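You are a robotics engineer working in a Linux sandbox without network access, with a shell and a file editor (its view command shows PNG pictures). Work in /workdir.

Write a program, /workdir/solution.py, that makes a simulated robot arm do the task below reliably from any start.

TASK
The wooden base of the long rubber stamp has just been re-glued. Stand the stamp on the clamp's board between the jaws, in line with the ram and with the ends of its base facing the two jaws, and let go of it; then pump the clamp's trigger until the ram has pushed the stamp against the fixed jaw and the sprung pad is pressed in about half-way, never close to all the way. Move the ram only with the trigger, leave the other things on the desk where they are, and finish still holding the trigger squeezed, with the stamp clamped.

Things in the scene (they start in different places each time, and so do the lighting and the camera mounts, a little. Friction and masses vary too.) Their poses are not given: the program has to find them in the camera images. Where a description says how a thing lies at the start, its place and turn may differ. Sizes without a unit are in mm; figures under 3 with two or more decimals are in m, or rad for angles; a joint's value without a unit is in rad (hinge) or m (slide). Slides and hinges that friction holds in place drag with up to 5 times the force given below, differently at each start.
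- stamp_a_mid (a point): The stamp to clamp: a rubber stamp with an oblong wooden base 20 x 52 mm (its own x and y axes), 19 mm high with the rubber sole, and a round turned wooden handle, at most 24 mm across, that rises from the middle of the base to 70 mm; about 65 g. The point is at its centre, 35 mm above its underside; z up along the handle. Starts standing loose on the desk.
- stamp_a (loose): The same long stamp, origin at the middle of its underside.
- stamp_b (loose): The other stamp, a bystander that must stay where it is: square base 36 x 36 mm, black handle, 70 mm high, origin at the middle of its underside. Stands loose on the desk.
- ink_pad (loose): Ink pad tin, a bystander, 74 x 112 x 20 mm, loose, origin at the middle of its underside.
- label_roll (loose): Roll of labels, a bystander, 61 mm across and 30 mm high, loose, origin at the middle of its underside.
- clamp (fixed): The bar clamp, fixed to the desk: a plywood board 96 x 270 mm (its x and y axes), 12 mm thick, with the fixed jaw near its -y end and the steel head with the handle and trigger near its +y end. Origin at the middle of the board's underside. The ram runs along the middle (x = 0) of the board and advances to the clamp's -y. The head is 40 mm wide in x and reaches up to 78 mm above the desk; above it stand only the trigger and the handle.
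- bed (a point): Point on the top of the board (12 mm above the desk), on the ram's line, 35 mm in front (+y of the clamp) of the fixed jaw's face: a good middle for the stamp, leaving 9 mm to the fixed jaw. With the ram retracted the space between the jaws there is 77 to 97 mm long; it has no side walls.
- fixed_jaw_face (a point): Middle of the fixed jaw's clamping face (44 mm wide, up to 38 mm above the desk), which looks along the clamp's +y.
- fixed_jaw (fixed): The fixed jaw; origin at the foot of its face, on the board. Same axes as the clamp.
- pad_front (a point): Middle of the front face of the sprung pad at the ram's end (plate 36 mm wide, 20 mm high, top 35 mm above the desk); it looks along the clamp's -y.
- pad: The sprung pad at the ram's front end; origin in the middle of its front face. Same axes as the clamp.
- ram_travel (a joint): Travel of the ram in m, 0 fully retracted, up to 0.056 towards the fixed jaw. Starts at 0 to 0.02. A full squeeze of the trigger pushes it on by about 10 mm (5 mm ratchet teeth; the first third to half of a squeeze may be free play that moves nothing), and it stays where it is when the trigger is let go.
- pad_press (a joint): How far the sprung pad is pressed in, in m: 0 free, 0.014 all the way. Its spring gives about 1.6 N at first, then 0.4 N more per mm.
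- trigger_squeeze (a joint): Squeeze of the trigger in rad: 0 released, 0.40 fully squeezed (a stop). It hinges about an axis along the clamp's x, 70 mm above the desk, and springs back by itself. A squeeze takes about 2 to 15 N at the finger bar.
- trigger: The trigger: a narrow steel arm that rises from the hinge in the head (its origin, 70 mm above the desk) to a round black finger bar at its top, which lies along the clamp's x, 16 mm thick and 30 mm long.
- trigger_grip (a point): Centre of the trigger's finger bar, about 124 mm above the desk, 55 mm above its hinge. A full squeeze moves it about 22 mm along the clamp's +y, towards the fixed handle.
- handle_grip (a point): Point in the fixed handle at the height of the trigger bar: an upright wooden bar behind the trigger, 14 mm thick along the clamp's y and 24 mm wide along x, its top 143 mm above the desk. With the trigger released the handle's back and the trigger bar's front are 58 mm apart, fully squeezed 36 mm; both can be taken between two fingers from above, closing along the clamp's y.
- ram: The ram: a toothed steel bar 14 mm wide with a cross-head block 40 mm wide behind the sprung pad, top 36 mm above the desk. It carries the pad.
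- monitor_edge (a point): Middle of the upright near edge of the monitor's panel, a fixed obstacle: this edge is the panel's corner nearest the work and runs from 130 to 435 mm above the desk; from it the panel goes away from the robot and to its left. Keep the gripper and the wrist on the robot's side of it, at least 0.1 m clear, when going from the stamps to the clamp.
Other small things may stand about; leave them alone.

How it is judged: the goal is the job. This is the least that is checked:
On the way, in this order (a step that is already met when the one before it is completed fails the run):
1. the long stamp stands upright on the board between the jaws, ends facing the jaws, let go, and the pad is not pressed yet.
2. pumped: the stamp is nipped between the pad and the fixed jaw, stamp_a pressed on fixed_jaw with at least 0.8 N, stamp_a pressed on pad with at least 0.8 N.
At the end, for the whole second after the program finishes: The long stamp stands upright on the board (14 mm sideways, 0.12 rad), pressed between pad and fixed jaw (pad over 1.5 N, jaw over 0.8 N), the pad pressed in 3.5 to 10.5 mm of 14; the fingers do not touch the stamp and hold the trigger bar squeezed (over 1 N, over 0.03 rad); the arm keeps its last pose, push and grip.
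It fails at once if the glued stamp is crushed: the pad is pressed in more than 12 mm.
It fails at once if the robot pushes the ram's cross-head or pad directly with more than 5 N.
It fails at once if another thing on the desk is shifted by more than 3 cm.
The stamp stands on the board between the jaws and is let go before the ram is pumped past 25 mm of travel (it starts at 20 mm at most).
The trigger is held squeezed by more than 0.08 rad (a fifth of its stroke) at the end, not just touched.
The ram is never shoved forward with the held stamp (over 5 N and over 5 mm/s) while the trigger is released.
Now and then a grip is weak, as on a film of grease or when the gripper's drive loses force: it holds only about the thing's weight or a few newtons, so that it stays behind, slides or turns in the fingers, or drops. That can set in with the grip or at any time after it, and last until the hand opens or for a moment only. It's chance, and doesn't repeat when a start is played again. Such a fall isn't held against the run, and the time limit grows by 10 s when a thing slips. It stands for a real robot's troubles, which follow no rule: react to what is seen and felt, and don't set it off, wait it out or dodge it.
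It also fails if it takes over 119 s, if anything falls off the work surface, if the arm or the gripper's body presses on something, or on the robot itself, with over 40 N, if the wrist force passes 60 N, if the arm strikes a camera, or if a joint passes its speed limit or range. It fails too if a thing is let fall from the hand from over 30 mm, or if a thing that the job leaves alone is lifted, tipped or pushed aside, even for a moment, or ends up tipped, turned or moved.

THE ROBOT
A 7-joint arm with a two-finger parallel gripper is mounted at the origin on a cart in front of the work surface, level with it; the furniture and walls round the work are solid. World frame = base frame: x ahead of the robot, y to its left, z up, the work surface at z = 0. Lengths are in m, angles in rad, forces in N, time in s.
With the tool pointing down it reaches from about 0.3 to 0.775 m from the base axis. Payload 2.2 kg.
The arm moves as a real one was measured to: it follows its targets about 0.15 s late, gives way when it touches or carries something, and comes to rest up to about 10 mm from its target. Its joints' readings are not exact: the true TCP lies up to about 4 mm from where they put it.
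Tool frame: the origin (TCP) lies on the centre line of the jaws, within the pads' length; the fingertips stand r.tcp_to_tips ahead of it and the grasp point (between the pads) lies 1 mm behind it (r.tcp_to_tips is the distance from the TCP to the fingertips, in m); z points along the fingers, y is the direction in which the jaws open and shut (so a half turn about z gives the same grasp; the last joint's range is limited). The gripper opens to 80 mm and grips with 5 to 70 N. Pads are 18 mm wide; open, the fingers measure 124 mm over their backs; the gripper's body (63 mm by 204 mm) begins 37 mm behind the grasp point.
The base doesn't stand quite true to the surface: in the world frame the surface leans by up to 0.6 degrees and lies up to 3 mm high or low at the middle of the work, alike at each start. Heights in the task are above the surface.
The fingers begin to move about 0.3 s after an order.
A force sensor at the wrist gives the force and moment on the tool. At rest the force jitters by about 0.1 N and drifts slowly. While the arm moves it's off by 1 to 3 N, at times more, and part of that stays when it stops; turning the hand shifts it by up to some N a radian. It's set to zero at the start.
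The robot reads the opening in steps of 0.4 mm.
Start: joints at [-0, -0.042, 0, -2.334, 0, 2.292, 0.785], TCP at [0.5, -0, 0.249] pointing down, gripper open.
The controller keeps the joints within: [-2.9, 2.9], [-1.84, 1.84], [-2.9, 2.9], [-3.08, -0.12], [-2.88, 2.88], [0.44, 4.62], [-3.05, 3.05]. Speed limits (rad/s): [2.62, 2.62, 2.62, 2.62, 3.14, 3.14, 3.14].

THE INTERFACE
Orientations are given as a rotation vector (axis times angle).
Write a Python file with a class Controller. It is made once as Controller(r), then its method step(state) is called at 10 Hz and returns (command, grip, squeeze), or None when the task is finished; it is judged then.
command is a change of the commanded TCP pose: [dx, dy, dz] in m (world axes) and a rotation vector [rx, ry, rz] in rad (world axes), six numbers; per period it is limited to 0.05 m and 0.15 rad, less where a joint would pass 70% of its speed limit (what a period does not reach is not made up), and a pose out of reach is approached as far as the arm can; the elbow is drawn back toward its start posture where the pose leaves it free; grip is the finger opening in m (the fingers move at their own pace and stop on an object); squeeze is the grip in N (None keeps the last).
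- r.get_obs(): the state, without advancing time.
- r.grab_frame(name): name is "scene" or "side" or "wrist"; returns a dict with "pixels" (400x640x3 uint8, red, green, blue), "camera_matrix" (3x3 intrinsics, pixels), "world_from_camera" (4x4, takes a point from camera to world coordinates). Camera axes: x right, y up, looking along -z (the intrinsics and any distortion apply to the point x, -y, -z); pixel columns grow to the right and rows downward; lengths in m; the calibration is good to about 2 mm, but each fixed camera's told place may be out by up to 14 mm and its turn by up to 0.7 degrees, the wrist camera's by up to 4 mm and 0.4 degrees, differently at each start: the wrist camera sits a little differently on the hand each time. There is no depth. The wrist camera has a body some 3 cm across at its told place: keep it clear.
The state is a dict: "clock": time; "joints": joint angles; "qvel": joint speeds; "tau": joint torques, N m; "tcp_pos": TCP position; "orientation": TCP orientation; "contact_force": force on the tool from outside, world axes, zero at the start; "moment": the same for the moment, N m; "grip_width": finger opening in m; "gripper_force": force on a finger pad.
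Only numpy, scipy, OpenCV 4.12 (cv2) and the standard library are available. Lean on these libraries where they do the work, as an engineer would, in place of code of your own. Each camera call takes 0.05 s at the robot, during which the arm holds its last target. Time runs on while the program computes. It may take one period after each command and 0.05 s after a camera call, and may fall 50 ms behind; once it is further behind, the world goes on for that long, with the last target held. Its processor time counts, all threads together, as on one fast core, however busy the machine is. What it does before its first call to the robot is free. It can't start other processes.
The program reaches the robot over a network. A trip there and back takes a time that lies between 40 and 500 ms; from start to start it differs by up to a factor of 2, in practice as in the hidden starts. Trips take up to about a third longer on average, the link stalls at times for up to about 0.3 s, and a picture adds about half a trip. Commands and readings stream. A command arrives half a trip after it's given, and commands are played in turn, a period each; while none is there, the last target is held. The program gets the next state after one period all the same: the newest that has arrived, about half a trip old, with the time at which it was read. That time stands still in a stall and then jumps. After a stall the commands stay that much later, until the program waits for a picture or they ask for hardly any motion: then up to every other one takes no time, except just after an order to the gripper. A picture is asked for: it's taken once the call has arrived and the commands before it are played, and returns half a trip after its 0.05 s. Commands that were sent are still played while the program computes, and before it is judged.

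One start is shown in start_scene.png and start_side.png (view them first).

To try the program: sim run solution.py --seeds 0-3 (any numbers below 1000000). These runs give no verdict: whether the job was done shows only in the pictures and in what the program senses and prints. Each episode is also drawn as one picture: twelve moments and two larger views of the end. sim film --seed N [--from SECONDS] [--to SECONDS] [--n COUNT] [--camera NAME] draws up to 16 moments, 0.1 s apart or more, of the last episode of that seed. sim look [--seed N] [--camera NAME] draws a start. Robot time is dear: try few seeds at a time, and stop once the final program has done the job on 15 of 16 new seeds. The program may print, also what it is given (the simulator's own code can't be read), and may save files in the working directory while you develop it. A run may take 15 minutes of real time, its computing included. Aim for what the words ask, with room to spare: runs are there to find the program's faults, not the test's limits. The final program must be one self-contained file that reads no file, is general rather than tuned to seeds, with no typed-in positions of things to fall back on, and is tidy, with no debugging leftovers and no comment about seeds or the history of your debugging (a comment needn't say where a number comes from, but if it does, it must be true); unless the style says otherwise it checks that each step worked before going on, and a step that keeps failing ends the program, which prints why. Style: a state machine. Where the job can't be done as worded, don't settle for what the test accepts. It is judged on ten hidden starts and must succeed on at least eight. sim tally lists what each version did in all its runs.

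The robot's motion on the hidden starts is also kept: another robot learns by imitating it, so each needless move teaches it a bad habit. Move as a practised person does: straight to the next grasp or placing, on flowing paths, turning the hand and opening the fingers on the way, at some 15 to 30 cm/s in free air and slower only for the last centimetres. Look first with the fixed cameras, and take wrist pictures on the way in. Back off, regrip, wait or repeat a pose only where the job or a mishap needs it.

View /workdir/start_scene.png

View /workdir/start_side.png

```bash
cd /workdir; ls -la; sim --help; sim run --help; sim look --help; sim film --help; nproc; python3 -V
```

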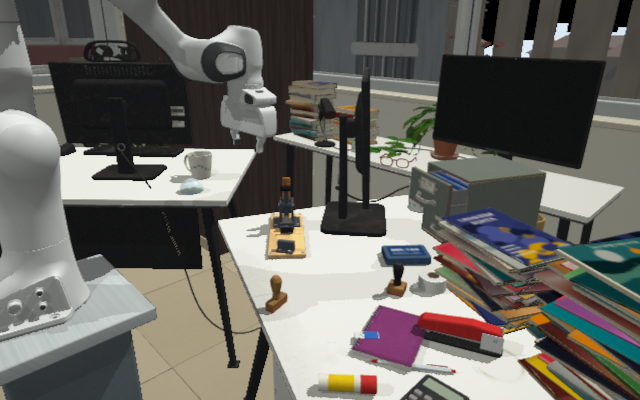

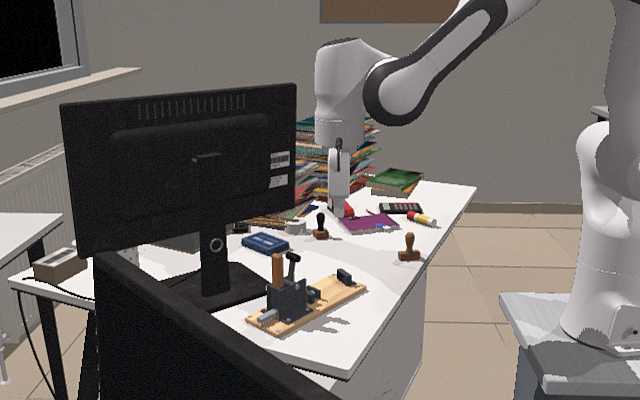

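```text
total 812
drwxr-xr-x  3 agent agent   4096 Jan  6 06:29 .
drwxr-xr-x 23 root  root    4096 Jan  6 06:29 ..
drwxr-xr-x  2 agent agent   4096 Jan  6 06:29 pics
-rw-r--r--  1 agent agent 345522 Jan  1  1970 start_scene.png
-rw-r--r--  1 agent agent 468512 Jan  1  1970 start_side.png
usage: sim [-h] {run,look,film,tally} ...

positional arguments:
  {run,look,film,tally}

options:
  -h, --help            show this help message and exit
usage: sim run [-h] [--seeds SEEDS] [--film] program

positional arguments:
  program

options:
  -h, --help     show this help message and exit
  --seeds SEEDS
  --film
usage: sim look [-h] [--seed SEED] [--camera CAMERA]

options:
  -h, --help       show this help message and exit
  --seed SEED
  --camera CAMERA
usage: sim film [-h] [--seed SEED] [--from START] [--to STOP] [--n N]
                [--camera CAMERA]

options:
  -h, --help       show this help message and exit
  --seed SEED
  --from START
  --to STOP
  --n N
  --camera CAMERA
4
Python 3.13.15
```

```bash
cd /workdir; for s in 0 1 2; do sim look --seed $s; done; sim look --seed 0 --camera wrist; ls -la pics; sim tally; python3 -c "import matplotlib; print(1)"; pip list 2>/dev/null
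```

```text
picture: /workdir/pics/look_1.png
picture: /workdir/pics/look_2.png
picture: /workdir/pics/look_3.png
picture: /workdir/pics/look_4.png
total 1380
drwxr-xr-x 2 agent agent   4096 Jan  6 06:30 .
drwxr-xr-x 3 agent agent   4096 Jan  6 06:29 ..
-rw-r--r-- 1 agent agent 321689 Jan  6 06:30 look_1.png
-rw-r--r-- 1 agent agent 336216 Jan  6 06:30 look_2.png
-rw-r--r-- 1 agent agent 339736 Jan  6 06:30 look_3.png
-rw-r--r-- 1 agent agent 400055 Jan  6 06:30 look_4.png
no runs yet
Traceback (most recent call last):
  File "<string>", line 1, in <module>
    import matplotlib; print(1)
    ^^^^^^^^^^^^^^^^^
ModuleNotFoundError: No module named 'matplotlib'
```

View /workdir/pics/look_1.png

View /workdir/pics/look_2.png

View /workdir/pics/look_3.png

View /workdir/pics/look_4.png

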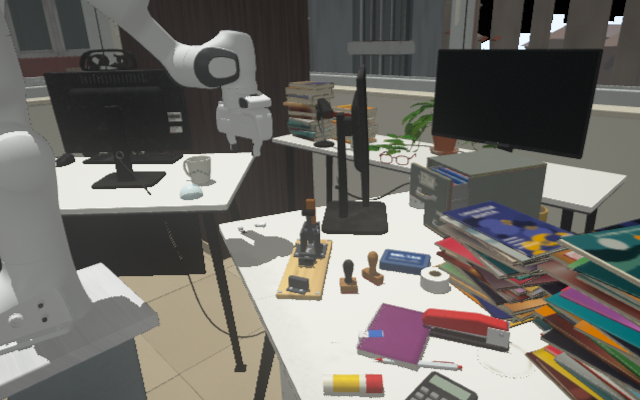

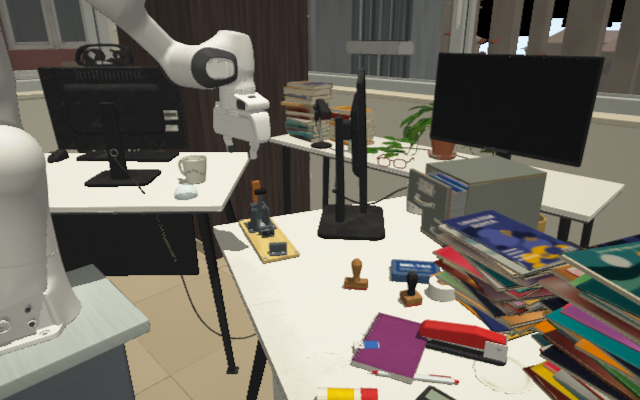

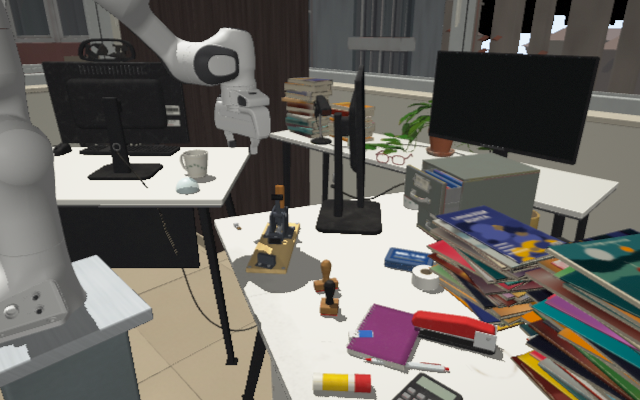

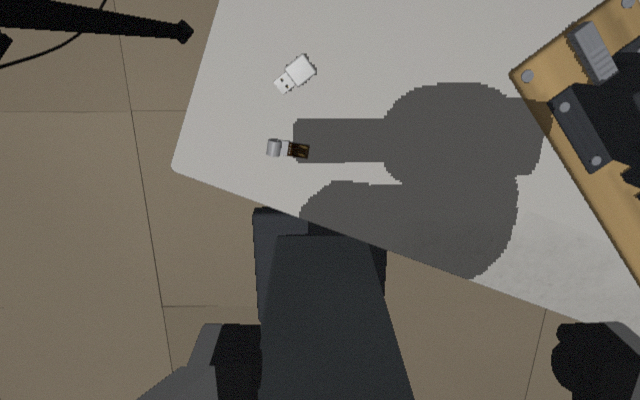

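```bash
cd /workdir; mkdir -p data dev; cat > dev/cap.py <<'E'
import numpy as np, pickle, time, os
class Controller:
    def __init__(s,r):
        s.r=r
        np.set_printoptions(precision=4,suppress=True)
        d={}
        print(r.tcp_to_tips, [a for a in dir(r) if not a.startswith('_')])
        o=r.get_obs(); d['obs']=o
        for n in ('scene','side','wrist'):
            d[n]=r.grab_frame(n); print(n,r.get_obs()['clock'])
        n=len([f for f in os.listdir('/workdir/data') if f.startswith('start')])
        pickle.dump(d,open('/workdir/data/start%03d.pkl'%n,'wb'))
        if n==0:
            print(o)
            for k in ('scene','side','wrist'): print({a:b for a,b in d[k].items() if a!='pixels'})
    def step(s,st): return None
E
time sim run dev/cap.py --seeds 0-1; ls data pics
```

```text
seed 0: ran (2.31 s)
  peaks (forces smoothed over 0.04 s; joint_speed as a share of its limit): {'wrist_N': 0.05, 'joint_speed': 0.0}
  printed:
    0.008 ['Unreachable', 'get_obs', 'grab_frame', 'tcp_to_tips']
    scene 0.2417
    side 0.5667
    wrist 0.8833
seed 1: ran (2.48 s)
  peaks (forces smoothed over 0.04 s; joint_speed as a share of its limit): {'wrist_N': 0.05, 'joint_speed': 0.0}
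  printed:
    0.008 ['Unreachable', 'get_obs', 'grab_frame', 'tcp_to_tips']
    scene 0.275
    side 0.5917
    wrist 1.0583
    {'clock': 0.0, 'joints': array([-0.0001, -0.0423,  0.0001, -2.3367,  0.    ,  2.2923,  0.7854]), 'qvel': array([-0.0028, -0.0003,  0.0036,  0.0026,  0.0019,  0.0023,  0.0015]), 'tau': array([ -0.0514, -27.0852,  -0.0873,  21.2102,   0.4752,   2.4285,
             0.0405]), 'tcp_pos': array([0.499 , 0.    , 0.2484]), 'orientation': array([ 3.1416,  0.    , -0.0034]), 'contact_force': array([0., 0., 0.]), 'moment': array([ 0.0024, -0.0054,  0.0016]), 'gripper_force': 0.0, 'grip_width': 0.080514}
    {'camera_matrix': array([[432.2844,   0.    , 323.8293],
           [  0.    , 432.2844, 197.7793],
           [  0.    ,   0.    ,   1.    ]]), 'world_from_camera': array([[ 0.7085,  0.2394, -0.6638, -0.1108],
           [-0.7057,  0.237 , -0.6677, -0.9176],
           [-0.0026,  0.9415,  0.3369,  0.5092],
           [ 0.    ,  0.    ,  0.    ,  1.    ]])}
    {'camera_matrix': array([[581.2053,   0.    , 317.2895],
           [  0.    , 581.2053, 192.0086],
           [  0.    ,   0.    ,   1.    ]]), 'world_from_camera': array([[-0.9994,  0.001 , -0.0349,  0.471 ],
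           [-0.0334, -0.3225,  0.946 ,  1.0009],
           [-0.0104,  0.9466,  0.3223,  0.602 ],
           [ 0.    ,  0.    ,  0.    ,  1.    ]])}
    {'camera_matrix': array([[406.7618,   0.    , 312.4348],
           [  0.    , 406.7618, 195.8527],
           [  0.    ,   0.    ,   1.    ]]), 'world_from_camera': array([[ 0.0007,  0.9398,  0.3417,  0.5725],
           [-1.    ,  0.0008, -0.0003,  0.0242],
           [-0.0005, -0.3417,  0.9398,  0.3316],
           [ 0.    ,  0.    ,  0.    ,  1.    ]])}
2 run
data:
start000.pkl
start001.pkl

pics:
look_1.png
look_2.png
look_3.png
look_4.png

real	0m11.676s
user	0m0.035s
sys	0m0.019s
```

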